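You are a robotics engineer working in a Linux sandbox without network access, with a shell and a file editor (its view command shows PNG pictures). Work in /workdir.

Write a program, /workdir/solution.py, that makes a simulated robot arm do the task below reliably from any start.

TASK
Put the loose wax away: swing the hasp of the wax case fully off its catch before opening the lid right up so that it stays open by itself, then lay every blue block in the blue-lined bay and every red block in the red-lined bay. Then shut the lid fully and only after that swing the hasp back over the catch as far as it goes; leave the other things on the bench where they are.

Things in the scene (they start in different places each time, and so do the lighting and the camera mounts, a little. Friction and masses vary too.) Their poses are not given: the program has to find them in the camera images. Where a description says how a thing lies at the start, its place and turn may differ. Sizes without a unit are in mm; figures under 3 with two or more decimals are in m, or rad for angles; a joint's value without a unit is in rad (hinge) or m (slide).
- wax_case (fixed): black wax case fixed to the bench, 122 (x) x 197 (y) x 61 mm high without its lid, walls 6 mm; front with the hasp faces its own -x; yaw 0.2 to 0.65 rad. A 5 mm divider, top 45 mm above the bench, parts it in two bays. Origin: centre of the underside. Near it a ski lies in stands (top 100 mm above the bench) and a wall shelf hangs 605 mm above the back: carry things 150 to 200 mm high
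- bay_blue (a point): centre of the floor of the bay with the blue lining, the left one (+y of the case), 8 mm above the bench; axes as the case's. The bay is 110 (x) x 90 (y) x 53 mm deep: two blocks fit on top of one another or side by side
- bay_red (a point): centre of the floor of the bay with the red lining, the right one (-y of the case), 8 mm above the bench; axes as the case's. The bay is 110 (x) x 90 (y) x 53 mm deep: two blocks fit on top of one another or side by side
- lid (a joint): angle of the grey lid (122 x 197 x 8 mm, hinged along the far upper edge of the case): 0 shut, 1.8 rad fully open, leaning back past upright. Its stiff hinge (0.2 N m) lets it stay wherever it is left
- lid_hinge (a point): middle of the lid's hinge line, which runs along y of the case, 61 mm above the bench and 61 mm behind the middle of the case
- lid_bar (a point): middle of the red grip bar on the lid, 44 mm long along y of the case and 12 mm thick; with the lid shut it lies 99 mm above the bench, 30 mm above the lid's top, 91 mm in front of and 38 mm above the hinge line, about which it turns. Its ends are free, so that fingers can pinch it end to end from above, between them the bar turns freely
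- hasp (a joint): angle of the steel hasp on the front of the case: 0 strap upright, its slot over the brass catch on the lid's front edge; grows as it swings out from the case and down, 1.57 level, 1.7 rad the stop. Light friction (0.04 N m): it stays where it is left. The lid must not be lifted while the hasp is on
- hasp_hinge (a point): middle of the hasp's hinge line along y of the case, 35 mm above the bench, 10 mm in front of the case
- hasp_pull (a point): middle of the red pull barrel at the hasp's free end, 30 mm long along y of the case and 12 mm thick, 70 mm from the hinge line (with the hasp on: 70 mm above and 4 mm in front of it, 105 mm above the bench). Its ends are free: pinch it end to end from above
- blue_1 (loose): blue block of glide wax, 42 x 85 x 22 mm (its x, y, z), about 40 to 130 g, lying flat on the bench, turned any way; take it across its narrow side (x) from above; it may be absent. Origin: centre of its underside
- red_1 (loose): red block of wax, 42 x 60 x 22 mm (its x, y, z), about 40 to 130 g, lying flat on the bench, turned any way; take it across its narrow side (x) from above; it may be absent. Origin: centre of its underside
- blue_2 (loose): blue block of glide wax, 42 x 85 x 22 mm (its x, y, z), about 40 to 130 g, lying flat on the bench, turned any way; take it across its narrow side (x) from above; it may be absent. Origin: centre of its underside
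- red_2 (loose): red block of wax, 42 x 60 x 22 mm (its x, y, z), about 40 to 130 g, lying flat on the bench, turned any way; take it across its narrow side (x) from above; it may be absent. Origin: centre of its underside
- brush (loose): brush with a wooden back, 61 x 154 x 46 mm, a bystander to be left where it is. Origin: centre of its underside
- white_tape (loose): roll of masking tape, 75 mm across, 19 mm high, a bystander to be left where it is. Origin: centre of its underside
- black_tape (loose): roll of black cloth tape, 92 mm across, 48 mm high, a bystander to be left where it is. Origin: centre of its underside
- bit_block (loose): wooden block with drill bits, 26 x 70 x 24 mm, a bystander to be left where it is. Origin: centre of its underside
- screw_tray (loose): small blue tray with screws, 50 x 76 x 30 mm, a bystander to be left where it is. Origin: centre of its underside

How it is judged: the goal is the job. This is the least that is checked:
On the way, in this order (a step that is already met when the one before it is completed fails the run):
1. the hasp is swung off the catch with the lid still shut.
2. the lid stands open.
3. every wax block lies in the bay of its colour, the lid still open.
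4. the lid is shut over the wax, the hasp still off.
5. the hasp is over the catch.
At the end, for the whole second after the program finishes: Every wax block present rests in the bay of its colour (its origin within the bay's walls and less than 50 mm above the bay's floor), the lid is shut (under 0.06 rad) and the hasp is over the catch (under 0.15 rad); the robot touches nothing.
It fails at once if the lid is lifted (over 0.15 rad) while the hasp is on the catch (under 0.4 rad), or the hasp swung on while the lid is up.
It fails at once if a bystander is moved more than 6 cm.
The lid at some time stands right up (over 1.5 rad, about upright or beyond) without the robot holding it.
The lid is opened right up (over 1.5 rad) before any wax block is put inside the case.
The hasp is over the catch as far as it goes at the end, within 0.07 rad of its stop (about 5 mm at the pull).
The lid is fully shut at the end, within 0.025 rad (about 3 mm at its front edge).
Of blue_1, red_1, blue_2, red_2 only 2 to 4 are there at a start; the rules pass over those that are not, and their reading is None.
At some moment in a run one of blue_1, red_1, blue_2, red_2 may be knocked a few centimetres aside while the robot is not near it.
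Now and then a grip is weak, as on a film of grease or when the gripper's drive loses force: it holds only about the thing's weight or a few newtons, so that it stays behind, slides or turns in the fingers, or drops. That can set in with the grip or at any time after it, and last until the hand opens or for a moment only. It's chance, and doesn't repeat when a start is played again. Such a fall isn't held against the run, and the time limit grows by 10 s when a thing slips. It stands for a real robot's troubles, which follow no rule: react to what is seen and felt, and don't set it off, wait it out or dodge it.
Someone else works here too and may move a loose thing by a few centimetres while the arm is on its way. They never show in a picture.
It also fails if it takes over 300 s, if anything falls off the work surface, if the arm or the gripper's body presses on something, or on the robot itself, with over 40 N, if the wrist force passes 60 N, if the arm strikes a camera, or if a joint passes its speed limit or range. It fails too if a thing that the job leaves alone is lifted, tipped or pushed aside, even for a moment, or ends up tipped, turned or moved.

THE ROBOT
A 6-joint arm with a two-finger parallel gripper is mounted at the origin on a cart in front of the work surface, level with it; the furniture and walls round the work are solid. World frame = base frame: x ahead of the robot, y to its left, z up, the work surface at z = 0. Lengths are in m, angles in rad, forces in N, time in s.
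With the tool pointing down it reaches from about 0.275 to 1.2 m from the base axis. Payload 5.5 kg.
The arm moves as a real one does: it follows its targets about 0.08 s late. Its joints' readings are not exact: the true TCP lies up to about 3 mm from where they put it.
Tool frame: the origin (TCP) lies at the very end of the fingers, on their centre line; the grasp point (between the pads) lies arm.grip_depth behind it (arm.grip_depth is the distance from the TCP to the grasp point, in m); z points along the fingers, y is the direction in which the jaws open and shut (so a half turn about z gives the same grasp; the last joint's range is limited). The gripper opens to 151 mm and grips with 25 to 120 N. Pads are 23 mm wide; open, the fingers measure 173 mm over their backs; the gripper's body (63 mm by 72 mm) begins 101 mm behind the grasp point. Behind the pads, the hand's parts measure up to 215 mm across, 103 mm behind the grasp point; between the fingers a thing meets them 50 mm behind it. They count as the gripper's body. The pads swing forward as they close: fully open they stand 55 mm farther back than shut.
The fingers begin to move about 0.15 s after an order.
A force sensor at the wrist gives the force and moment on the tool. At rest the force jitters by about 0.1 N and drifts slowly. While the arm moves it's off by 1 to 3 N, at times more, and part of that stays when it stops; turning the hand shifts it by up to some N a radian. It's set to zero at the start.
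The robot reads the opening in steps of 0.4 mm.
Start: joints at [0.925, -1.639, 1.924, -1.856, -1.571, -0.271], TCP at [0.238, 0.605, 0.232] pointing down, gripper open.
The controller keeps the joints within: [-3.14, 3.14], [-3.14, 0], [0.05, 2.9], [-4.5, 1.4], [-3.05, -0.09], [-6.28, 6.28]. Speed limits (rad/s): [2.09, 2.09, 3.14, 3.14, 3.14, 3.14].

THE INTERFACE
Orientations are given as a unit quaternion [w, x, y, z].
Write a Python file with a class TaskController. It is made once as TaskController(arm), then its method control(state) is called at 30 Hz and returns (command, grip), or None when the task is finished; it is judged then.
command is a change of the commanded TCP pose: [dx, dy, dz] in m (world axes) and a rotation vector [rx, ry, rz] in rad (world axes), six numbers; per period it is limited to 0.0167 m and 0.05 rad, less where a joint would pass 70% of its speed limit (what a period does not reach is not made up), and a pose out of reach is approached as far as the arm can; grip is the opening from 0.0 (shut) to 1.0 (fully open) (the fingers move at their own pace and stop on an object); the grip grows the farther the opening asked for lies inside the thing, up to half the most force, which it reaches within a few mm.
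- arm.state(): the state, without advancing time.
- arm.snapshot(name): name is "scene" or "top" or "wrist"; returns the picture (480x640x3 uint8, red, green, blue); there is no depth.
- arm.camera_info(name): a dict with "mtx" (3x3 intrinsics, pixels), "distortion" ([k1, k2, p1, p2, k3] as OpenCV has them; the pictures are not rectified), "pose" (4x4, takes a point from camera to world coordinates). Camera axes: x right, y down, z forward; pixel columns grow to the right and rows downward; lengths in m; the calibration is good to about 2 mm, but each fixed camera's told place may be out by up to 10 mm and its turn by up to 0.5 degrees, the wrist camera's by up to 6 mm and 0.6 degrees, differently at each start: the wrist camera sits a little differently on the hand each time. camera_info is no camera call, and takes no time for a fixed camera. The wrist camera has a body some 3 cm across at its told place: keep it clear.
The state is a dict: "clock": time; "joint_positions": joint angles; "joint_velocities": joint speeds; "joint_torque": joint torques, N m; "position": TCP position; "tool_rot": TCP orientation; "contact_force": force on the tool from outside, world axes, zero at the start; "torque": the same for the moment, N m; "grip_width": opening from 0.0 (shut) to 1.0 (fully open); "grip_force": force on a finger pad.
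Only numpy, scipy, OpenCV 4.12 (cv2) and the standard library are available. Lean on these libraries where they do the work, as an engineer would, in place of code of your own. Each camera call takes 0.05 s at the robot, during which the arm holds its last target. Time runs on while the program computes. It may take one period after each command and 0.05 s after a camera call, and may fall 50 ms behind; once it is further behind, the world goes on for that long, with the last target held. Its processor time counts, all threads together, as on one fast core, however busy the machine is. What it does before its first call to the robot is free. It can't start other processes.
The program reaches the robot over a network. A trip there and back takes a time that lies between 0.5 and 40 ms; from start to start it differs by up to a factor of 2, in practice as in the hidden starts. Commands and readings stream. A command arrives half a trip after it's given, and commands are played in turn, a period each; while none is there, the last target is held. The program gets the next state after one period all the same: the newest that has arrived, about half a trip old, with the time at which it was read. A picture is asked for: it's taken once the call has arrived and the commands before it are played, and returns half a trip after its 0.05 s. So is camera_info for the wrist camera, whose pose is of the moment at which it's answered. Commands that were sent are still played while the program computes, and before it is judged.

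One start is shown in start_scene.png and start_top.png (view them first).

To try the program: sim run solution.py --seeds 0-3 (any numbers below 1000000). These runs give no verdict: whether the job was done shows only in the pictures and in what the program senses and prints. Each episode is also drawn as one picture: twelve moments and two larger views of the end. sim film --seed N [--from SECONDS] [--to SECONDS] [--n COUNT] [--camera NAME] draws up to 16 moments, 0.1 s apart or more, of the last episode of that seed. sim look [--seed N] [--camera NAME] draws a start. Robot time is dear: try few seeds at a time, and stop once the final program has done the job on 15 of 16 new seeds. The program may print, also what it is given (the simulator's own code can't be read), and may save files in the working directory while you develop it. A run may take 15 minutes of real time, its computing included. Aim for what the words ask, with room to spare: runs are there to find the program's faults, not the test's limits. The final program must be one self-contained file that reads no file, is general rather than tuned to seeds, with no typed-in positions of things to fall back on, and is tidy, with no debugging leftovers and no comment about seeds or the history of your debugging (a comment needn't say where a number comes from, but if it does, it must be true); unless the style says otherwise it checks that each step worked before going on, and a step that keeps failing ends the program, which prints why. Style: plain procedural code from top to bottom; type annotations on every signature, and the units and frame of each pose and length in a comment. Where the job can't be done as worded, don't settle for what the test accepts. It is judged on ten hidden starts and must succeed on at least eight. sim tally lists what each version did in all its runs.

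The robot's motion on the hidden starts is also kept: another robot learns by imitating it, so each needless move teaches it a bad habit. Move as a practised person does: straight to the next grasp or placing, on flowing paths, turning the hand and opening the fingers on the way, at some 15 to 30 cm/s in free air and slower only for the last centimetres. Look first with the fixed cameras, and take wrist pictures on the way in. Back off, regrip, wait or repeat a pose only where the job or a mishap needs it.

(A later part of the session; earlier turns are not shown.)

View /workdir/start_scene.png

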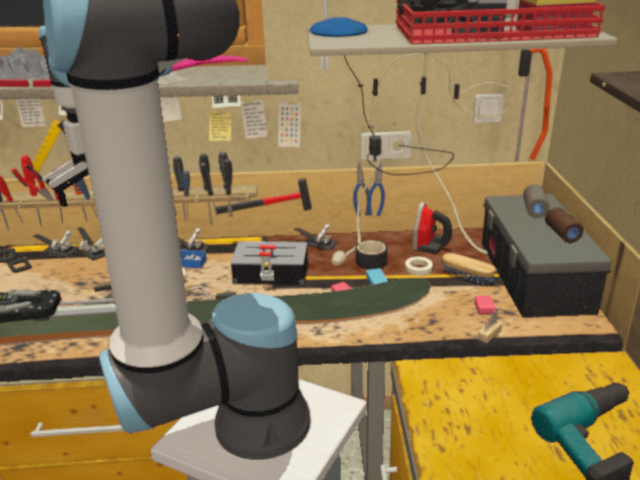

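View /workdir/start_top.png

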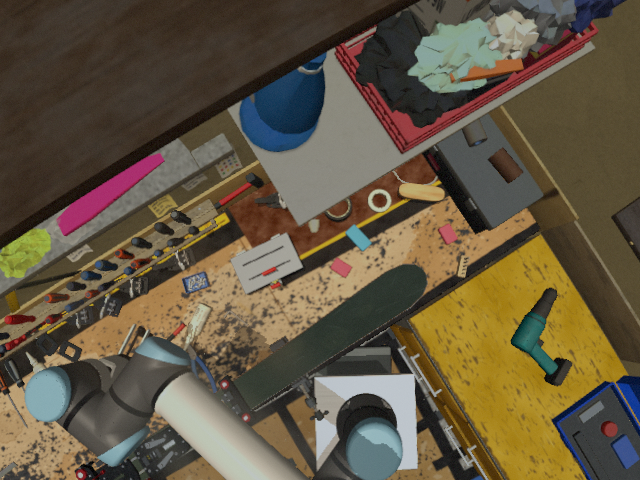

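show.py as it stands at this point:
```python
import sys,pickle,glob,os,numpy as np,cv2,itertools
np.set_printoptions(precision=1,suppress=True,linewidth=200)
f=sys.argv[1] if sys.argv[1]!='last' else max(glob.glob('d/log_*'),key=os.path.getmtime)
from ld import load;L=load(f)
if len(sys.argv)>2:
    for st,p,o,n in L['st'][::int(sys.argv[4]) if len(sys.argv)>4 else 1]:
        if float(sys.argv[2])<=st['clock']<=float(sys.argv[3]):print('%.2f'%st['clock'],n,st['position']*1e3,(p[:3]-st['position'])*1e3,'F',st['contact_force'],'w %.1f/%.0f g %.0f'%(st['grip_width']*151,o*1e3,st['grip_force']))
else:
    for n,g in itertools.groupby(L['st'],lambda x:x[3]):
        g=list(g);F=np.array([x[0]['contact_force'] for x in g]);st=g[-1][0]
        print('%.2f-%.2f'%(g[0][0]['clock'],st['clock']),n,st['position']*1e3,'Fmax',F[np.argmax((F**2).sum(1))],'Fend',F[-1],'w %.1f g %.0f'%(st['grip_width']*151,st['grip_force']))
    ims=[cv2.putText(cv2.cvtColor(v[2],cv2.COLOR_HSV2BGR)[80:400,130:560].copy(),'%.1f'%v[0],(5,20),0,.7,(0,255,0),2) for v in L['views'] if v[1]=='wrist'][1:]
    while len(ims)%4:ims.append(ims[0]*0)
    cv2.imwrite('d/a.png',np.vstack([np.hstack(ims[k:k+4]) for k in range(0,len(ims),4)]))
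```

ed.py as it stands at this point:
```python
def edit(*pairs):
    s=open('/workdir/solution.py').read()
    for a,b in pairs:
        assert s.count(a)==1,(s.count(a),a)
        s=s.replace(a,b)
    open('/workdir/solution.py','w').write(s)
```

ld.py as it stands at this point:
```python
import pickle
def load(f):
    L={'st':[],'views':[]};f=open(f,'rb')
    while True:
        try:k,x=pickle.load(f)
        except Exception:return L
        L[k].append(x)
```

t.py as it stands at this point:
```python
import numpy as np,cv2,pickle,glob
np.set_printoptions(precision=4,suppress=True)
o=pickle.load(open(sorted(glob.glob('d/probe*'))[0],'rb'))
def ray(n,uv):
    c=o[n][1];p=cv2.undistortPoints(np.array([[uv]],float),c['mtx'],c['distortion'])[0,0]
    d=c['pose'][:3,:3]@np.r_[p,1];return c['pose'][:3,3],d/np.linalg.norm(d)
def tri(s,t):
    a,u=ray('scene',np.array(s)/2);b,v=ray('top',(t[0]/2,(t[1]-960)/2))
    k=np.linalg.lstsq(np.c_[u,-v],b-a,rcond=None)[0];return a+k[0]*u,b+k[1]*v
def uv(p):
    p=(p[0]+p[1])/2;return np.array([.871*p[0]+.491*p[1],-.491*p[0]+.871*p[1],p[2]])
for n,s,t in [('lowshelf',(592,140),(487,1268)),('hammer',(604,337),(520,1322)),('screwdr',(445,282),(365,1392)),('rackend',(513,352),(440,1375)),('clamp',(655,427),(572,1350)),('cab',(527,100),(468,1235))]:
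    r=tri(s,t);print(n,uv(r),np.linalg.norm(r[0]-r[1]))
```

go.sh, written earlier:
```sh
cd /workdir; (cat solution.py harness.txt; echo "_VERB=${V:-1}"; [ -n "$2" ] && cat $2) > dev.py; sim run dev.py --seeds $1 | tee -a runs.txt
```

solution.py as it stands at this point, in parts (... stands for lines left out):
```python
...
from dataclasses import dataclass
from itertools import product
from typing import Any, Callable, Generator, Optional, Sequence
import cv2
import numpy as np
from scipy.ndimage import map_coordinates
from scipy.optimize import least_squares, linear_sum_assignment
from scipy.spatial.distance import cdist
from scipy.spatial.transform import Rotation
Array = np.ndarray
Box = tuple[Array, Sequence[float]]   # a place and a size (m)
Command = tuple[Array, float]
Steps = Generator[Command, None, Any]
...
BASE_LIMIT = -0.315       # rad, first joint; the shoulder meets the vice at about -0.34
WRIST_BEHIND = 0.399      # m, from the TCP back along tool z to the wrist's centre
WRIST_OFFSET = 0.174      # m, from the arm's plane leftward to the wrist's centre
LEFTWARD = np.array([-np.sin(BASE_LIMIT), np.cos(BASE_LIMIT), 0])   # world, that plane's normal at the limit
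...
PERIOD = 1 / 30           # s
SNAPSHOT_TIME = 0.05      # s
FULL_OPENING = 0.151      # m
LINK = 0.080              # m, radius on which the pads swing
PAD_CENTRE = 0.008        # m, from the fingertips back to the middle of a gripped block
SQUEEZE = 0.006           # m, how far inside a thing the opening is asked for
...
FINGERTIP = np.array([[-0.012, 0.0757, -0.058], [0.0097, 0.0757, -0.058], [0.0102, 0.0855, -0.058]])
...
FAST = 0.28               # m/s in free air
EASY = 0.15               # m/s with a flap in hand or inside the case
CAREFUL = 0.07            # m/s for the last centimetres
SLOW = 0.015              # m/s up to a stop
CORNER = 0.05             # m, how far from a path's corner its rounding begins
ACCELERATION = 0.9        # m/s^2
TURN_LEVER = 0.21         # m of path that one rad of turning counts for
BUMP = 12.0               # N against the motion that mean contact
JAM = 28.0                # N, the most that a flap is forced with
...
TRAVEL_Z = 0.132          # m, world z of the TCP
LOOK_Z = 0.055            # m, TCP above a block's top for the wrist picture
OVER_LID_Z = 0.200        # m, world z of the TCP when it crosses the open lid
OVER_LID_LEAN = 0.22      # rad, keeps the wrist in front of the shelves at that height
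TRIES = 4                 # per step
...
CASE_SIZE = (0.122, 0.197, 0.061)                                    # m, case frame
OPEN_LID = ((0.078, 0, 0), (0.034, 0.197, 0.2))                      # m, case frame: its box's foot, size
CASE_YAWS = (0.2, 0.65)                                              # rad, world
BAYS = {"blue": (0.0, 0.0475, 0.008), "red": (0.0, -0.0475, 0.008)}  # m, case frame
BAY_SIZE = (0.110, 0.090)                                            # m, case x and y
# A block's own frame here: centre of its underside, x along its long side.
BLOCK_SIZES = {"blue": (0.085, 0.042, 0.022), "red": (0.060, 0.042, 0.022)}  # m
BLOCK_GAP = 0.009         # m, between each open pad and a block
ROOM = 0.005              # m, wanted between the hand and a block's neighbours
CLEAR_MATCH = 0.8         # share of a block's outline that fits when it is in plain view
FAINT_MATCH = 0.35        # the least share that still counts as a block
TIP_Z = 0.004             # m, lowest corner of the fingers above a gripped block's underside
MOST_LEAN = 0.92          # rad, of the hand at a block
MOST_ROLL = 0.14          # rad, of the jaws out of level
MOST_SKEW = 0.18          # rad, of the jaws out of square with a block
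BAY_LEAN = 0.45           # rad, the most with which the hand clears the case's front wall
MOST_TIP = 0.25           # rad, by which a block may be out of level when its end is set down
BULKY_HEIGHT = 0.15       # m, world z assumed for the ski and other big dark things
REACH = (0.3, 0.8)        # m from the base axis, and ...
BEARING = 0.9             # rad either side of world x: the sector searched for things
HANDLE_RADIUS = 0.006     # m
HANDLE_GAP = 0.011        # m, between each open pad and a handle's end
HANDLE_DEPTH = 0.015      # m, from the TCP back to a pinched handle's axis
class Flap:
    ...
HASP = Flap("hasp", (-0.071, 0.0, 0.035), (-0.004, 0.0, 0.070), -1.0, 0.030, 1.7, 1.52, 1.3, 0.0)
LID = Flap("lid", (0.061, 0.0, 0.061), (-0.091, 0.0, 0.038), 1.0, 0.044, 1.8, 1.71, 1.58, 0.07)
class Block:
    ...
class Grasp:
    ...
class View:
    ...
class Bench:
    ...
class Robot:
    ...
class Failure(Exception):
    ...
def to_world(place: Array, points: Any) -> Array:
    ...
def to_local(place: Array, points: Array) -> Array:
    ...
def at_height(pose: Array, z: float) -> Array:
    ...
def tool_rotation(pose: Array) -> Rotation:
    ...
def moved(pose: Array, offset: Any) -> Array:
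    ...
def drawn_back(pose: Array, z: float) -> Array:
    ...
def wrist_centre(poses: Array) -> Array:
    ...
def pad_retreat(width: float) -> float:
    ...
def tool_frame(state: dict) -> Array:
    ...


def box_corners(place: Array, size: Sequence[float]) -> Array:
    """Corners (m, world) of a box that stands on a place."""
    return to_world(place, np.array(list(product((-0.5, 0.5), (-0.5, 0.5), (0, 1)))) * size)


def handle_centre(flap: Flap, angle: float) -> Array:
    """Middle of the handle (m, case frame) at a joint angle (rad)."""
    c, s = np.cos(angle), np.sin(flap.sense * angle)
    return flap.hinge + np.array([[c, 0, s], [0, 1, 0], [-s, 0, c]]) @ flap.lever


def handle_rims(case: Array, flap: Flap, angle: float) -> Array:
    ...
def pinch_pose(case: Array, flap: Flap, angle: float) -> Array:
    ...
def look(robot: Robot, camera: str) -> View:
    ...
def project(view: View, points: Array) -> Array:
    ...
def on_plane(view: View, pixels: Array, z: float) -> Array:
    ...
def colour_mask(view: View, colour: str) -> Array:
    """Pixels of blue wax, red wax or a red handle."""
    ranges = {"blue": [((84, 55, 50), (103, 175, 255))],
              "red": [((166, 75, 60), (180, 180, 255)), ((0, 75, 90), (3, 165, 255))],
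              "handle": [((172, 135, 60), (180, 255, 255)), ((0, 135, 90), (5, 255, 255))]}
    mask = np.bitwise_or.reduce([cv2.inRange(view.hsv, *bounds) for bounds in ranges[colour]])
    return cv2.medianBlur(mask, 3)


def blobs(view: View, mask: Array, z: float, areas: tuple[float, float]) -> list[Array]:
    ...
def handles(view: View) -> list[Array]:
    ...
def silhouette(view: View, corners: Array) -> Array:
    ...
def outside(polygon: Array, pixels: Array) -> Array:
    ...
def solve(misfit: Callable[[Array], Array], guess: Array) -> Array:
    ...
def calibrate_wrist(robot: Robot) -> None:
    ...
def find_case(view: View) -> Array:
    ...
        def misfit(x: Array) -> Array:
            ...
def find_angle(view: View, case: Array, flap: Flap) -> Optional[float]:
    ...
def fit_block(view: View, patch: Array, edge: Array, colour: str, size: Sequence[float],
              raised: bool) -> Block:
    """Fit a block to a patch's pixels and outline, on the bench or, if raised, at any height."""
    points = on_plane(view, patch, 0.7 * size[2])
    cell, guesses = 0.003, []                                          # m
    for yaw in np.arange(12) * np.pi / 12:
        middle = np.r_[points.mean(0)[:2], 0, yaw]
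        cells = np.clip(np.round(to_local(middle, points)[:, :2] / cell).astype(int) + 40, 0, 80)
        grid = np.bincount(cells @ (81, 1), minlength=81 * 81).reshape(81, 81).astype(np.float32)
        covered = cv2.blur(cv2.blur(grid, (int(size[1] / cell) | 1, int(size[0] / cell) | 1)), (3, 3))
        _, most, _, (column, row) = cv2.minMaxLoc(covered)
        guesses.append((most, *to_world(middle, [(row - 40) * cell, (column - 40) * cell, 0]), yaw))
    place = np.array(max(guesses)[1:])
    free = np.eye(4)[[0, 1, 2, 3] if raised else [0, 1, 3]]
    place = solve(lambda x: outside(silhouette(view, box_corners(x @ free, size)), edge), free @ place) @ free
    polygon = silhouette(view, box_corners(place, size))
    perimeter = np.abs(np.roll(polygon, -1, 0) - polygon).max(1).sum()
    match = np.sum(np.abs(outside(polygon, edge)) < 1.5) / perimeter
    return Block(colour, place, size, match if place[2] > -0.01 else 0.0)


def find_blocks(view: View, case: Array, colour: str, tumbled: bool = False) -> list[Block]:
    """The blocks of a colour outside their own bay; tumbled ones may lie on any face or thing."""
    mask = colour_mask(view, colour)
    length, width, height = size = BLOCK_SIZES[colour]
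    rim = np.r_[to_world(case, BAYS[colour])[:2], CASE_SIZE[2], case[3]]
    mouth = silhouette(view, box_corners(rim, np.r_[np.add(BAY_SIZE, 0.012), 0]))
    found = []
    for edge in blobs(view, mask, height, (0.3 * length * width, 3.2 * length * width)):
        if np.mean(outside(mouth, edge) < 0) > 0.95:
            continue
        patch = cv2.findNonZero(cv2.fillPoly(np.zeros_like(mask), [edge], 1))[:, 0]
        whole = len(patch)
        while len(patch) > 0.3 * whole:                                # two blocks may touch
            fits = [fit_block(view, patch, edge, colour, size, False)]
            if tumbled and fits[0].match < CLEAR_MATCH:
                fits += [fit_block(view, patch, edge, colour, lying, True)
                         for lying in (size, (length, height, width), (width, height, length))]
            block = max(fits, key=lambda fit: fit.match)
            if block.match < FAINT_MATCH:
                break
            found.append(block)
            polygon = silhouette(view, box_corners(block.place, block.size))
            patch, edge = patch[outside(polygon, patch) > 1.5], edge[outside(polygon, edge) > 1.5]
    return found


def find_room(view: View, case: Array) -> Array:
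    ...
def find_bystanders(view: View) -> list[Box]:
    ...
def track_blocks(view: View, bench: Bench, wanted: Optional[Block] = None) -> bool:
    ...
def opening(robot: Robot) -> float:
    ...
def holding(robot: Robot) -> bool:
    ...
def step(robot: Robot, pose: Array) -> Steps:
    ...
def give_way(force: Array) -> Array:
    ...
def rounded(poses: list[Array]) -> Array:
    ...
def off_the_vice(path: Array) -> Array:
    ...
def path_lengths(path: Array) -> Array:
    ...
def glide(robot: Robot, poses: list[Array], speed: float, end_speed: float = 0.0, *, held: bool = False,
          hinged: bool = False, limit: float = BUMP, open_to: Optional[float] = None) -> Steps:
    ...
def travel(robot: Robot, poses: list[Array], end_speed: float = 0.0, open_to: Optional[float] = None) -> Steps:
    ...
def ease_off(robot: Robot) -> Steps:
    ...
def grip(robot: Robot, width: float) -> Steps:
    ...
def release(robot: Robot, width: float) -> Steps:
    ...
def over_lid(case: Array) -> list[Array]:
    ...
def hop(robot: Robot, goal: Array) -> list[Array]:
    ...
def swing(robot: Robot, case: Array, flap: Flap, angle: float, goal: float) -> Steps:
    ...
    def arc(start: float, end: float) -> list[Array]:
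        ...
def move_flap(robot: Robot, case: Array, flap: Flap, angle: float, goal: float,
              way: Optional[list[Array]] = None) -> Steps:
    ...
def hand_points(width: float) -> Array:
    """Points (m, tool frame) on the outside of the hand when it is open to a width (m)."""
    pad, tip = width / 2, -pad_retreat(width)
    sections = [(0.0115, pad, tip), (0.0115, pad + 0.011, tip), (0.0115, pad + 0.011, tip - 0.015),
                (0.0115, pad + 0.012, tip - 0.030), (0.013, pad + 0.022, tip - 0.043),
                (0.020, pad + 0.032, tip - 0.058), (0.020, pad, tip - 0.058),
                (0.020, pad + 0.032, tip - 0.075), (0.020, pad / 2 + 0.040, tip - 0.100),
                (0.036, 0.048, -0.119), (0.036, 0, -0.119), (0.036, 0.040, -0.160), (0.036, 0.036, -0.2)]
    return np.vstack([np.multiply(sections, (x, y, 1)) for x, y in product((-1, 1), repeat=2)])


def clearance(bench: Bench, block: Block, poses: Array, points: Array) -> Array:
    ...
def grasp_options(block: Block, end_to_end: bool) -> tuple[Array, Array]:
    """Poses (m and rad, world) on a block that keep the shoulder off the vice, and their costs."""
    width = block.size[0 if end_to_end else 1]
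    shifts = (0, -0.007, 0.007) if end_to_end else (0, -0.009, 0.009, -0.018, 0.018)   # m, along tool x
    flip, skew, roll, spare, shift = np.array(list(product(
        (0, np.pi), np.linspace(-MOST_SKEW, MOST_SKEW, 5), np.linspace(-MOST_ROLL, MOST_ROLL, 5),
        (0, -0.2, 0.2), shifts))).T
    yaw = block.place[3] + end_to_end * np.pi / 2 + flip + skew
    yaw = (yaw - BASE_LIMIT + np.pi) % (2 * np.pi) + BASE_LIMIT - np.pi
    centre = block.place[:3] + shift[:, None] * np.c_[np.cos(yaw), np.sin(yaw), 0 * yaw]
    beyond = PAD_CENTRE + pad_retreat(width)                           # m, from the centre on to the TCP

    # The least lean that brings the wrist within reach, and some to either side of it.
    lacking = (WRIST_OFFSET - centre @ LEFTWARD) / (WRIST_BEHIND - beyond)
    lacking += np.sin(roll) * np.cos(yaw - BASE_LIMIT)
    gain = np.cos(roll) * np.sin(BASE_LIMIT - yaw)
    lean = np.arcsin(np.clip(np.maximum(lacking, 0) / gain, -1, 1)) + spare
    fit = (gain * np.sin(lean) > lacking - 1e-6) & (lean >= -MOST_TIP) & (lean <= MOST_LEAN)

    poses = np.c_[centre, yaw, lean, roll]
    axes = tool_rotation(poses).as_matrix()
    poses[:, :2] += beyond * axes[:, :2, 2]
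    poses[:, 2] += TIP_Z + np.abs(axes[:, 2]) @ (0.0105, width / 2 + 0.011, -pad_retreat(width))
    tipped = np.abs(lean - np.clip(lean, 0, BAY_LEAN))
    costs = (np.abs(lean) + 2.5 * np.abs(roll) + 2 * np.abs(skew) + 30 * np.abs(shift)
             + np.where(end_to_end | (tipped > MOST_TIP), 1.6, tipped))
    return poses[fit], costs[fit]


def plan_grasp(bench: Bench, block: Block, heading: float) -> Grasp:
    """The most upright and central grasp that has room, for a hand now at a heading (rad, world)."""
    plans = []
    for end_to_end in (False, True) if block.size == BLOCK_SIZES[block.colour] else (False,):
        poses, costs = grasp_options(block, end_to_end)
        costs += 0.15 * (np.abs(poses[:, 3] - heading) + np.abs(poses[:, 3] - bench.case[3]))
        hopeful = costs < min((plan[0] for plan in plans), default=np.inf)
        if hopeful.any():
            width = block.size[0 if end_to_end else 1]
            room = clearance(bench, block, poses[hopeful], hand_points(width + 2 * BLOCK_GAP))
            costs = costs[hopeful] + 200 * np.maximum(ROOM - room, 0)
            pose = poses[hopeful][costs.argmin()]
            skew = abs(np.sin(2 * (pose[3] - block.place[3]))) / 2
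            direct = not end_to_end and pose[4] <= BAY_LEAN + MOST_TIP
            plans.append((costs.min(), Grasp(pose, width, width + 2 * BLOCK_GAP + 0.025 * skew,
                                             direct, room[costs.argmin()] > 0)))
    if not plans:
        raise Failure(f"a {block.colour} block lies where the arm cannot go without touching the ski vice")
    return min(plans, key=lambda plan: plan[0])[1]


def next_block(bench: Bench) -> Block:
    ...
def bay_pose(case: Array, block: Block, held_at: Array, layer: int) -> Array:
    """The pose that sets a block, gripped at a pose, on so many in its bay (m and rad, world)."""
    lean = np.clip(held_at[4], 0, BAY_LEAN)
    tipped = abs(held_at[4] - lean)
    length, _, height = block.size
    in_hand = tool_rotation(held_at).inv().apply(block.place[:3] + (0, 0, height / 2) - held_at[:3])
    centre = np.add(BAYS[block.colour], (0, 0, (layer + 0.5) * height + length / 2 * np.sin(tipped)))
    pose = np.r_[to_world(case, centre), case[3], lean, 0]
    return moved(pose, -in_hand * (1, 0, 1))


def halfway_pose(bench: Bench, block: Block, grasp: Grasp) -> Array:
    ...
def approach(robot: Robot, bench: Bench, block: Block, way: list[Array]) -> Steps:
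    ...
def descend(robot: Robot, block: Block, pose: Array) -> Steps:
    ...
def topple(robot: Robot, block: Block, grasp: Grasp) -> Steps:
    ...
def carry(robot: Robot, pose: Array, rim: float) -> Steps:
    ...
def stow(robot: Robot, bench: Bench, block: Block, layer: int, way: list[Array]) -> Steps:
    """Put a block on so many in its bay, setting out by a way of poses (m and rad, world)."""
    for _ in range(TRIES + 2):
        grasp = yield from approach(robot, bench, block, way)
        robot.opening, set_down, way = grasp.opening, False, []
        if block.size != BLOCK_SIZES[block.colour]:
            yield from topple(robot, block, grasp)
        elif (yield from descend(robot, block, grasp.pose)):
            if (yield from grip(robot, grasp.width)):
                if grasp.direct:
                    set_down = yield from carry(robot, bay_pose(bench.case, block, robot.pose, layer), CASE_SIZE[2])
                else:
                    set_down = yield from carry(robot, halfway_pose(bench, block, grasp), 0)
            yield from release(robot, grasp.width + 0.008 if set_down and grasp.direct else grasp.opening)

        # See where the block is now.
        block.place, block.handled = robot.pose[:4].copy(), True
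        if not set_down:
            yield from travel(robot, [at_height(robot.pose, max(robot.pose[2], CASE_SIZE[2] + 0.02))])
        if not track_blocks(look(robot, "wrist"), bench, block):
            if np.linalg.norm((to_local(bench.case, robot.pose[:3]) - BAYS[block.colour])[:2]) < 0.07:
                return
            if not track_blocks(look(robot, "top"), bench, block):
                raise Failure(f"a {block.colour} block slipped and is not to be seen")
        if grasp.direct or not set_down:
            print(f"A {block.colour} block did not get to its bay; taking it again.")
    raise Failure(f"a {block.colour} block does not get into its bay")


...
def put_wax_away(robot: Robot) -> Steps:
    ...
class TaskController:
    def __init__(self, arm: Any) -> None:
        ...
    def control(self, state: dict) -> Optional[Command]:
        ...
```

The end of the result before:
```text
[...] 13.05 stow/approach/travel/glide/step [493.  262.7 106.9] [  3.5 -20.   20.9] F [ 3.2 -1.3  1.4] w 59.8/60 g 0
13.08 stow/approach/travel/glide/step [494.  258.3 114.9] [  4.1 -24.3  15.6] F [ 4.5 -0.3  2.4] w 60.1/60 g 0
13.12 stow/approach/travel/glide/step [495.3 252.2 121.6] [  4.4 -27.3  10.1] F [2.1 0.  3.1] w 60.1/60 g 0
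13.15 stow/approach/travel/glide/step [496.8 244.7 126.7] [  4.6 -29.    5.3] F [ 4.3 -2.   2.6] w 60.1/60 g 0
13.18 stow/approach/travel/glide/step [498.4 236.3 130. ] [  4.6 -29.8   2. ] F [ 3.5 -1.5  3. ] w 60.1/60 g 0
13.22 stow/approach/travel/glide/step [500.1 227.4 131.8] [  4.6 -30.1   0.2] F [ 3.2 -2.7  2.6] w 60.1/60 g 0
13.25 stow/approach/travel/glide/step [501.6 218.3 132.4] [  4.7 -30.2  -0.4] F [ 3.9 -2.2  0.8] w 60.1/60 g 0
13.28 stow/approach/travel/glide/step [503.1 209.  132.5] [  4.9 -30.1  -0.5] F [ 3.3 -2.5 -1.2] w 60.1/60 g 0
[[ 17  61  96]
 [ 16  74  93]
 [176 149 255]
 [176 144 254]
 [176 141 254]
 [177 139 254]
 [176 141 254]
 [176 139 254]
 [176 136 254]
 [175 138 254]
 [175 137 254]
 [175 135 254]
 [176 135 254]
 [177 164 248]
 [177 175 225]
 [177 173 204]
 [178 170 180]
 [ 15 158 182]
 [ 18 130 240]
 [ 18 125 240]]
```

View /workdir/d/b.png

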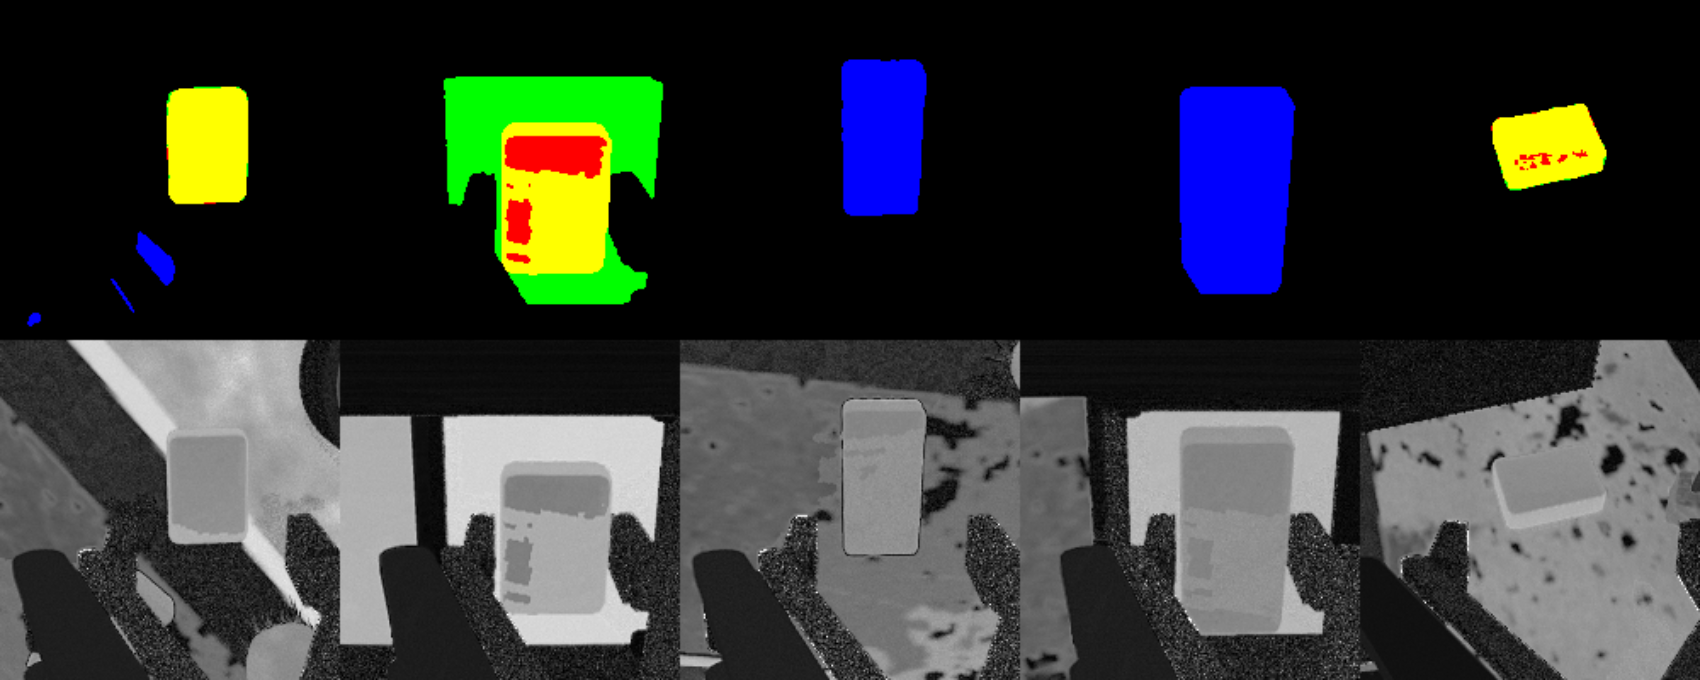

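```bash
cd /workdir; python3 show.py last 4.9 6.4 2 | cut -c1-150; python3 - <<'E'
from ed import edit
edit(('''    rim = np.r_[to_world(case, BAYS[colour])[:2], CASE_SIZE[2], case[3]]
    mouth = silhouette(view, box_corners(rim, np.r_[np.add(BAY_SIZE, 0.012), 0]))
''',''),
('''        if np.mean(outside(mouth, edge) < 0) > 0.95:
''','''        at_rim = to_local(case, on_plane(view, edge, CASE_SIZE[2])) - BAYS[colour]
        if np.all(np.abs(at_rim[:, :2]) < np.divide(BAY_SIZE, 2) + 0.006, axis=1).mean() > 0.95:
'''),
("(103, 175, 255)","(103, 190, 255)"),("(180, 180, 255)), ((0, 75, 90), (3, 165, 255)","(180, 195, 255)), ((0, 75, 90), (3, 185, 255)"),
("(0.013, pad + 0.022, tip - 0.043)","(0.012, pad + 0.022, tip - 0.047)"),
("(0.020, pad + 0.032, tip - 0.058), (0.020, pad, tip - 0.058)","(0.020, pad + 0.031, tip - 0.061), (0.020, pad, tip - 0.061)"),
("np.clip(lean, 0, BAY_LEAN))","np.maximum(BAY_LEAN * lean, 0))"),
("pose[4] <= BAY_LEAN + MOST_TIP","(1 - BAY_LEAN) * pose[4] <= MOST_TIP"),
("np.clip(held_at[4], 0, BAY_LEAN)","max(BAY_LEAN * held_at[4], 0)"),
("BAY_LEAN = 0.45           # rad, the most with which the hand clears the case's front wall","BAY_LEAN = 0.64           # share of its lean that the hand keeps between the case's walls"),
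('''    centre = np.add(BAYS[block.colour], (0, 0, (layer + 0.5) * height + length / 2 * np.sin(tipped)))
''','''    x, y, floor = BAYS[block.colour]
    y -= np.sign(y) * 0.004                     # the knuckles need more room at the wall than at the divider
    centre = (x, y, floor + 0.0015 + (layer + 0.5) * height + length / 2 * np.sin(tipped))   # m, case frame
'''),
("grasp.width + 0.008","grasp.width + 0.005"),
)
E
V=0 bash go.sh 0,3; for f in $(ls -t d/log*|head -2); do python3 show.py $f | tail -24; done
```

View /workdir/d/a.png

```text
4.91 move_flap/grip/step [453.1 308.   84.2] [-0.2  0.3 -0.2] F [-12.6 -12.6  29.4] w 41.6/38 g 60
4.97 move_flap/swing/glide/step [453.1 308.   84.4] [0.3 0.3 0.4] F [ -4.7 -10.   15.5] w 41.6/38 g 59
5.04 move_flap/swing/glide/step [453.1 308.   84.6] [2.3 0.7 4.8] F [-2.9 -9.1  8.5] w 41.2/38 g 60
5.11 move_flap/swing/glide/step [453.6 308.1  86.3] [ 6.   1.5 11. ] F [ 4.1 -5.6 -7.3] w 41.2/38 g 62
5.17 move_flap/swing/glide/step [456.1 308.6  91.6] [ 9.1  2.1 14. ] F [ 3.2 -6.8 -9.8] w 41.2/38 g 63
5.24 move_flap/swing/glide/step [460.5 309.5  99.2] [11.1  2.5 13.9] F [ 0.7 -6.9 -8.8] w 41.2/38 g 63
5.31 move_flap/swing/glide/step [466.  310.7 107. ] [12.6  2.8 13. ] F [-4.2 -8.1 -5.4] w 41.2/38 g 63
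5.38 move_flap/swing/glide/step [472.4 312.  114.4] [13.9  3.  12. ] F [-9.9 -8.5  1.4] w 41.2/38 g 64
5.44 move_flap/swing/glide/step [479.5 313.5 121.1] [14.9  3.2 10.7] F [-14.   -9.9   7. ] w 41.2/38 g 64
5.51 move_flap/swing/glide/step [487.5 315.1 127.4] [15.6  3.3  9.2] F [-13.  -10.3   8.5] w 41.2/38 g 64
5.58 move_flap/swing/glide/step [496.1 316.9 132.8] [16.   3.3  7.5] F [-9.5 -7.9  6.3] w 41.2/38 g 64
5.64 move_flap/swing/glide/step [505.1 318.8 137.3] [16.4  3.4  5.8] F [-9.1 -7.4  5.3] w 41.2/38 g 64
5.71 move_flap/swing/glide/step [514.5 320.7 140.8] [16.6  3.4  4. ] F [-6.6 -7.9  8.2] w 41.2/38 g 64
5.78 move_flap/swing/glide/step [524.2 322.8 143.4] [16.7  3.4  2.2] F [-6.4 -7.2  7.9] w 41.2/38 g 65
5.84 move_flap/swing/glide/step [534.1 324.8 145. ] [16.6  3.4  0.4] F [-4.9 -6.5  7.8] w 41.2/38 g 65
5.91 move_flap/swing/glide/step [544.  326.9 145.5] [16.3  3.3 -1.4] F [-3.9 -5.9  9.5] w 41.2/38 g 65
5.97 move_flap/swing/glide/step [554.  328.9 145.1] [15.9  3.2 -3.2] F [-3.2 -5.5 10.4] w 41.2/38 g 65
6.04 move_flap/swing/glide/step [563.8 331.  143.6] [15.4  3.1 -5. ] F [-2.2 -4.7 10.4] w 41.2/38 g 65
6.11 move_flap/swing/glide/step [573.4 333.  141.1] [14.1  2.8 -6.3] F [-1.4 -3.9 10.6] w 41.2/38 g 65
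6.17 move_flap/swing/glide/step [582.6 334.9 137.8] [ 9.3  1.8 -5.1] F [-0.2 -3.7 12. ] w 41.2/38 g 65
6.24 move_flap/release/step [589.4 336.3 134.6] [ 2.4  0.4 -2. ] F [ 1.3 -2.5 10. ] w 41.2/66 g 65
6.31 move_flap/release/step [591.9 336.8 133.3] [-0.1 -0.1 -0.7] F [ 1.1 -2.6 10.3] w 41.2/66 g 65
6.38 move_flap/release/step [592.2 336.9 133.2] [-0.4 -0.2 -0.5] F [ 1.1 -2.8  1.3] w 41.9/66 g 51
seed 0: ran (25.43 s, 0.11 s of it while the program computed)
  peaks (forces smoothed over 0.04 s; joint_speed as a share of its limit): {'wrist_N': 20.89, 'joint_speed': 0.54}
  printed:
    /workdir/d/log_19524597246.pkl
    0.01 find_case [0.492  0.3157 0.     0.2019]
    1.72 find_case [0.4823 0.3144 0.     0.2048]
    3.54 find_angle ('hasp', 1.48)
    6.41 find_angle ('lid', 1.68)
    A red block did not get to its bay; taking it again.
    Giving up: a red block lies where the arm cannot go without touching the ski vice.
seed 3: stopped at 15.97 s: the arm or the gripper's body pressed on something with over 40 N (arm wrist2 on wall_x0_c1) (15.97 s)
  peaks (forces smoothed over 0.04 s; joint_speed as a share of its limit): {'wrist_N': 18.09, 'joint_speed': 0.43}; upsets: ['blue_1 was moved 25 mm at 7.9 s']
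  printed:
    /workdir/d/log_19524601037.pkl
    0.01 find_case [0.4519 0.2558 0.     0.4566]
    1.88 find_case [0.4495 0.2631 0.     0.4502]
    3.72 find_angle ('hasp', 1.48)
    6.58 find_angle ('lid', 1.68)
seed 0 drawn, picture: /workdir/pics/film_11_0.png
seed 3 drawn, picture: /workdir/pics/film_11_3.png
2 run
2.11-2.48 move_flap/grip/step [409.6 299.1  90.6] Fmax [ 2.4 -7.5 22. ] Fend [ 3.2 -6.7  7.3] w 27.0 g 61
2.51-3.31 move_flap/swing/glide/step [345.9 285.7  28.4] Fmax [14.2 -2.3 -5.4] Fend [ 7.4 -5.7  6.2] w 27.0 g 63
3.34-3.51 move_flap/release/step [345.5 285.6  20.3] Fmax [10.  -4.   5.1] Fend [ 8.  -4.   5.9] w 27.3 g 52
3.54-4.54 move_flap/travel/glide/step [451.2 307.9  94.2] Fmax [ 7.  -2.4 -0.2] Fend [ 6.6 -1.7 -1.3] w 66.0 g 0
4.58-4.94 move_flap/grip/step [453.1 308.   84.4] Fmax [-12.6 -12.6  29.4] Fend [ -5.1 -10.2  16.9] w 41.6 g 59
4.97-6.17 move_flap/swing/glide/step [582.6 334.9 137.8] Fmax [ -4.7 -10.   15.5] Fend [-0.2 -3.7 12. ] w 41.2 g 65
6.21-6.38 move_flap/release/step [592.2 336.9 133.2] Fmax [ 0.5 -3.4 10.8] Fend [ 1.1 -2.8  1.3] w 41.9 g 51
6.41-8.70 stow/approach/travel/glide/step [608.1  35.5  87.5] Fmax [ 6.5 -3.8  2.8] Fend [-0.7 -1.5 -1.4] w 60.1 g 0
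8.73-9.56 stow/descend/glide/step [610.   34.7   6.9] Fmax [-1.4 -0.2  2.4] Fend [-0.7  0.1 -0.1] w 60.1 g 0
9.59-9.93 stow/grip/step [610.6  34.5   1.7] Fmax [-5.6  0.4 22.4] Fend [-1.4  0.2  4.9] w 39.7 g 62
9.96-12.19 stow/carry/glide/step [491.1 271.8  16.2] Fmax [-1.   0.1  7.2] Fend [ 3.8 -3.4 -0.4] w 39.7 g 61
12.22-12.39 stow/release/step [490.9 271.8  10.5] Fmax [ 4.  -3.  -0.1] Fend [ 3.6 -2.8 -0.4] w 40.1 g 47
12.43-14.30 stow/approach/travel/glide/step [540.3 -31.8  92.6] Fmax [ 4.7 -3.2  1.1] Fend [ 2.8 -2.2 -2. ] w 60.1 g 0
14.33-15.12 stow/descend/glide/step [529.7 -38.6   9.5] Fmax [ 3.4 -1.2  1.5] Fend [ 2.  -1.2 -0.7] w 60.1 g 0
15.16-15.53 stow/grip/step [529.5 -39.3   3.3] Fmax [-4.9  2.  30.7] Fend [ 1.6 -1.1  8.4] w 39.4 g 61
15.56-18.19 stow/carry/glide/step [472.9 356.9  24. ] Fmax [ 1.7 -1.4  8.1] Fend [ 3.1 -4.  -1.4] w 39.4 g 61
18.23-18.39 stow/release/step [472.8 356.8  18.3] Fmax [ 3.5 -3.4 -2.9] Fend [ 3.9 -3.3 -0.8] w 40.1 g 48
18.43-21.21 stow/approach/travel/glide/step [ 582.  -206.8   85.4] Fmax [  1.6 -10.4   3.9] Fend [  1.6 -10.4   3.9] w 82.4 g 0
21.24-22.31 stow/descend/glide/step [ 604.  -291.1   14.5] Fmax [  1.2 -10.8   2.4] Fend [ 1.2 -8.   4.2] w 82.4 g 0
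22.34-22.68 stow/grip/step [ 605.3 -296.5   10.8] Fmax [-0.4 -8.4 14.5] Fend [-0.1 -7.6 11.6] w 63.1 g 62
22.71-23.27 stow/carry/glide/step [ 604.7 -294.5   99.1] Fmax [ 0.1 -7.9 11.2] Fend [ 0.7 -8.7  5.7] w 53.9 g 0
23.31-23.48 stow/release/step [ 603.4 -292.   107.9] Fmax [ 1.1 -7.7  6.4] Fend [ 0.9 -8.5  4. ] w 54.7 g 0
23.51-24.03 stow/approach/travel/glide/step [ 596.9 -232.3   82.1] Fmax [ 0.7 -9.8  4.8] Fend [-0.2 -7.   2.8] w 78.0 g 0
24.07-24.07  [ 596.4 -227.2   80. ] Fmax [-0.1 -6.1  2.1] Fend [-0.1 -6.1  2.1] w 78.0 g 0
0.01-1.85 travel/glide/step [383.7 225.8 149.8] Fmax [ 1.7 -3.3  2.7] Fend [ 1.  -4.4 -0.5] w 52.1 g 0
1.88-2.25 move_flap/travel/glide/step [381.9 230.2 100. ] Fmax [ 0.8 -3.1 -3. ] Fend [ 0.6 -0.3 -1.5] w 52.1 g 0
2.28-2.65 move_flap/grip/step [382.7 230.4  90.6] Fmax [-1.4 -2.6 20.3] Fend [-0.2 -2.4  6.6] w 27.0 g 61
2.68-3.48 move_flap/swing/glide/step [324.5 201.8  28.4] Fmax [11.   0.4 -5.8] Fend [ 4.9 -2.6  6. ] w 26.6 g 63
3.52-3.68 move_flap/release/step [324.1 201.5  20.3] Fmax [ 8.2 -0.7  4.9] Fend [ 6.2 -1.7  5.3] w 27.3 g 52
3.72-4.71 move_flap/travel/glide/step [420.9 249.   94.2] Fmax [-1.2 -2.4  2.7] Fend [ 2.9  0.6 -1. ] w 66.0 g 0
4.74-5.11 move_flap/grip/step [422.5 250.   84.4] Fmax [-15.6  -6.2  27.5] Fend [-8.9 -3.6 15.2] w 41.6 g 59
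5.14-6.34 move_flap/swing/glide/step [541.2 308.6 137.7] Fmax [-15.6  -6.8   7.7] Fend [-5.8  4.3  9.8] w 41.2 g 65
6.38-6.54 move_flap/release/step [549.9 312.9 133.1] Fmax [-4.3  3.5  9.8] Fend [-4.3  3.1  1.1] w 41.9 g 51
6.58-8.89 stow/approach/travel/glide/step [554.7 -75.2  89.8] Fmax [ 3.1 -0.  -2.5] Fend [ 0.8 -1.7 -2.2] w 60.1 g 0
8.93-9.78 stow/descend/glide/step [531.7 -70.7   9.8] Fmax [-1.5 -0.3 -3.1] Fend [-0.2 -0.2 -0.2] w 60.1 g 0
9.82-10.18 stow/grip/step [531.3 -72.    4. ] Fmax [-5.8  2.7 26.5] Fend [ 0.2 -0.1  7.6] w 39.4 g 62
10.22-12.78 stow/carry/glide/step [429.7 301.9  27. ] Fmax [ 0.4 -0.2  7.3] Fend [ 0.2 -0.7 -1.2] w 39.4 g 62
12.82-12.98 stow/release/step [429.7 301.9  21.4] Fmax [ 0.  -1.  -3.1] Fend [ 0.4 -0.7 -1.4] w 40.1 g 48
13.02-15.97 stow/approach/travel/glide/step [ 627.1 -107.3  127.5] Fmax [15.7 -2.   2.4] Fend [15.7 -2.   2.4] w 107.5 g 0
```

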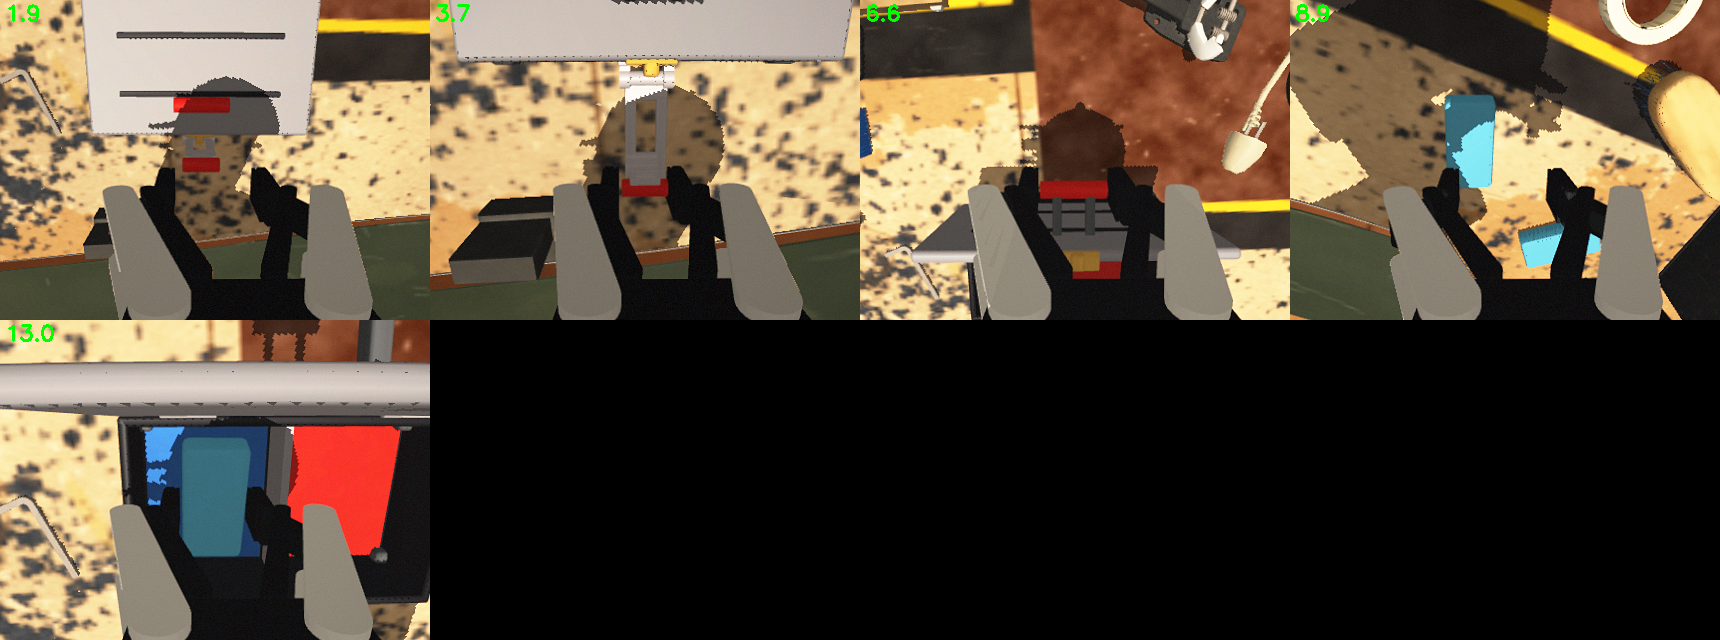

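```bash
cd /workdir; python3 show.py d/log_19524597246.pkl 22.5 23.3 | cut -c1-150; python3 - <<'E'
from solution import *
from ld import load
L=load('d/log_19524601037.pkl');T=tool_frame(L['st'][-1][0]);W=T[:3,3]-.399*T[:3,2];print(W,W@(.871,.491,0),W@(-.491,.871,0),T[:3,2],L['st'][-1][1])
L=load('d/log_19524597246.pkl');print([x[1] for x in L['st'] if 22.4<x[0]['clock']<22.45])
for x in L['views'][-3:]:print(x[0],find_blocks(View(*x[2:]),np.array([.4823,.3144,0,.2]),'red',True))
E
cp $(sim film --seed 0 --from 22.3 --to 23.8 --n 12 --camera wrist | grep -o '/workdir.*png') d/a.png
```

View /workdir/d/a.png

```text
22.51 stow/grip/step [ 604.9 -296.3   10. ] [0.1 0.1 0.1] F [ 1.  -8.2  4.1] w 81.6/54 g 0
22.54 stow/grip/step [ 605.  -296.3   10.1] [0.1 0.1 0.1] F [ 1.1 -8.5  3.9] w 77.3/54 g 0
22.57 stow/grip/step [ 605.  -296.3   10.1] [0.1 0.1 0.1] F [ 0.9 -8.2  4. ] w 72.2/54 g 0
22.61 stow/grip/step [ 605.  -296.3   10.1] [0.  0.  0.1] F [-0.5 -7.2  8.2] w 66.7/54 g 9
22.64 stow/grip/step [ 605.2 -296.5   10.7] [-0.1  0.3 -0.5] F [-0.4 -8.4 14.5] w 63.4/54 g 62
22.68 stow/grip/step [ 605.3 -296.5   10.8] [-0.2  0.3 -0.6] F [-0.1 -7.6 11.6] w 63.1/54 g 62
22.71 stow/carry/glide/step [ 605.3 -296.5   10.8] [-0.2  0.3  0.3] F [ 0.2 -7.5 11.4] w 63.1/54 g 62
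22.74 stow/carry/glide/step [ 605.3 -296.5   10.9] [-0.2  0.3  2.3] F [ 0.1 -7.9 11.2] w 63.1/54 g 62
22.77 stow/carry/glide/step [ 605.2 -296.5   11. ] [-0.2  0.3  5.2] F [ 1.4 -9.1  5.1] w 63.1/54 g 63
22.81 stow/carry/glide/step [ 605.1 -296.4   11.5] [-0.1  0.1  8.7] F [ 1.9 -7.7  2.1] w 58.7/54 g 43
22.84 stow/carry/glide/step [ 605.  -296.2   13. ] [ 0.1  0.  12.2] F [ 1.5 -7.8  1.6] w 58.7/54 g 43
22.88 stow/carry/glide/step [ 604.8 -296.2   15.5] [ 0.2 -0.1 15.7] F [ 1.4 -7.2  1.8] w 59.4/54 g 18
22.91 stow/carry/glide/step [ 604.8 -296.2   19.1] [ 0.3 -0.1 19.1] F [ 0.5 -8.   3.1] w 59.8/54 g 7
22.94 stow/carry/glide/step [ 604.7 -296.2   23.8] [ 0.3 -0.1 22.4] F [ 0.1 -7.4  2.7] w 60.1/54 g 3
22.98 stow/carry/glide/step [ 604.7 -296.2   29.5] [ 0.3 -0.1 25.7] F [-0.5 -8.1  1.6] w 60.1/54 g 1
23.01 stow/carry/glide/step [ 604.8 -296.2   36.2] [ 0.3 -0.  28.3] F [-0.4 -7.3  2.4] w 57.2/54 g 0
23.04 stow/carry/glide/step [ 604.8 -296.2   43.9] [ 0.3 -0.  29.9] F [-0.  -8.8  3. ] w 54.3/54 g 0
23.07 stow/carry/glide/step [ 604.8 -296.2   52.5] [ 0.2 -0.  29.6] F [-0.3 -8.8  4.2] w 53.9/54 g 0
23.11 stow/carry/glide/step [ 604.9 -296.2   61.7] [ 0.   0.3 27.7] F [-0.2 -7.6  3.9] w 53.9/54 g 0
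23.14 stow/carry/glide/step [ 605.  -296.2   70.9] [-0.4  1.1 24.5] F [ 0.3 -7.8  5.5] w 53.9/54 g 0
23.18 stow/carry/glide/step [ 605.2 -296.1   79.5] [-1.   1.9 20.8] F [-0.6 -7.9  4.8] w 53.9/54 g 0
23.21 stow/carry/glide/step [ 605.2 -295.9   87.2] [-1.4  2.7 16.9] F [ 0.6 -8.2  6. ] w 53.9/54 g 0
23.24 stow/carry/glide/step [ 605.  -295.3   93.7] [-1.6  3.  12.8] F [ 0.4 -8.8  6.1] w 53.9/54 g 0
23.27 stow/carry/glide/step [ 604.7 -294.5   99.1] [-1.4  2.5  8.4] F [ 0.7 -8.7  5.7] w 53.9/54 g 0
[0.8198299  0.1346147  0.37952018] 0.7801676645098143 -0.28528707864058916 [-0.48300647 -0.6064245  -0.63162812] [ 0.62542121 -0.12584503  0.1198724  -2.14094516  0.90481397 -0.13801881]
[array([ 0.60505507, -0.29623412,  0.01018962, -1.28389575,  0.87780729,
       -0.07      ]), array([ 0.60505507, -0.29623412,  0.01018962, -1.28389575,  0.87780729,
       -0.07      ])]
21.2417 [Block(colour='red', place=array([ 0.59975744, -0.27649116, -0.00360975,  0.47904941]), size=(0.06, 0.022, 0.042), match=np.float64(0.6800241791572241), handled=False)]
23.5083 [Block(colour='red', place=array([ 0.60228988, -0.28081719,  0.        ,  0.20702155]), size=(0.06, 0.042, 0.022), match=np.float64(0.44279540717074334), handled=False)]
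24.0667 [Block(colour='red', place=array([ 0.60107757, -0.27570506,  0.00102989,  0.19282657]), size=(0.06, 0.022, 0.042), match=np.float64(0.7683195685015076), handled=False)]
```

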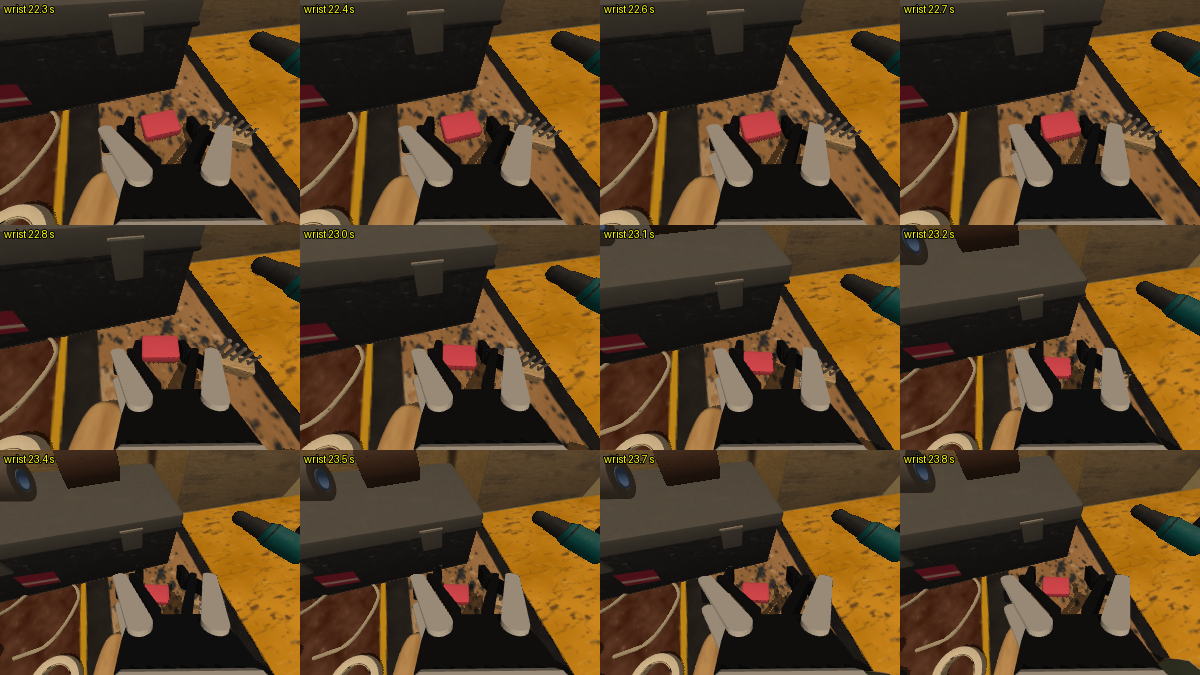

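```bash
cd /workdir; python3 - <<'E'
from ed import edit
edit(("def handle_centre(",'''def block_surface(place: Array, size: Sequence[float]) -> Array:
    """Points (m, world) on the rounded corners of a block that lies on a place."""
    corners = np.array(list(product((-1, 1), repeat=3)))[:, None]
    outward = np.array(list(product((0, 1), repeat=3)))[1:]
    corner = np.divide(size, 2) + BLOCK_RADIUS * (outward / np.linalg.norm(outward, axis=1, keepdims=True) - 1)
    return to_world(place, (corners * corner).reshape(-1, 3) + (0, 0, size[2] / 2))


def handle_centre('''),
("box_corners(x @ free, size)","block_surface(x @ free, size)"),
("silhouette(view, box_corners(place, size))","silhouette(view, block_surface(place, size))"),
("silhouette(view, box_corners(block.place, block.size))","silhouette(view, block_surface(block.place, block.size))"),
("BLOCK_GAP =","BLOCK_RADIUS = 0.004      # m, of a block's edges\nBLOCK_GAP ="))
E
cat > rad.py <<'E'
from solution import *
import solution as S,glob
from ld import load
V=[View(*x[2:]) for f in sorted(glob.glob('d/log*'))[1:] for x in load(f)['views'] if x[1]=='wrist' and x[0]>8 and x[5][2,3]>.25]
for r in (0.0001,.002,.003,.004,.005,.006):
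    S.BLOCK_RADIUS=r;print(r,['%s%.2f'%(c[0],b.match) for v in V for c in BAYS for b in find_blocks(v,np.array([.4823,.3144,0,.2]),c)])
E
python3 rad.py; head -9 g.py > t.py; cat >> t.py <<'E'
U=np.array([[.871,.491,0],[-.491,.871,0],[0,0,1]])
def at(px,k,val):
    a,d=ray('scene',np.array(px)/2);a,d=U@a,U@d;return a+d*(val-a[k])/d[k]
f=at((848,476),2,0);print('iron',f,at((845,378),0,f[0]))
print('wall foot',at((780,437),2,0),'socket',at((722,238),0,.85),at((822,290),0,.85),'plug',at((750,262),0,.82),'pliers',at((720,300),0,.82),'board',at((900,303),0,.83))
E
python3 t.py
```

```text
0.0001 ['r0.85', 'b0.80', 'r0.39', 'r0.48', 'r0.44', 'r0.57', 'b0.38', 'b0.79']
0.002 ['r0.93', 'b0.96', 'r0.59', 'r0.64', 'r0.47', 'r0.65', 'b0.86']
0.003 ['r0.96', 'b0.98', 'r0.75', 'r0.81', 'r0.57', 'r0.73', 'b0.88']
0.004 ['r0.98', 'b0.99', 'r0.94', 'r0.97', 'r0.61', 'r0.96', 'b0.89']
0.005 ['r0.99', 'b1.00', 'r0.99', 'r0.99', 'r0.63', 'r0.98', 'b0.83']
0.006 ['r0.85', 'b0.83', 'r1.01', 'r1.00', 'r0.64', 'r0.99', 'b0.78']
iron [ 0.6823 -0.4438  0.    ] [ 0.6823 -0.4344  0.1574]
wall foot [ 0.8246 -0.3614  0.    ] socket [ 0.85   -0.2763  0.3174] [ 0.85   -0.426   0.2296] plug [ 0.82   -0.3143  0.2888] pliers [ 0.82   -0.2696  0.2329] board [ 0.83   -0.5405  0.2101]
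```

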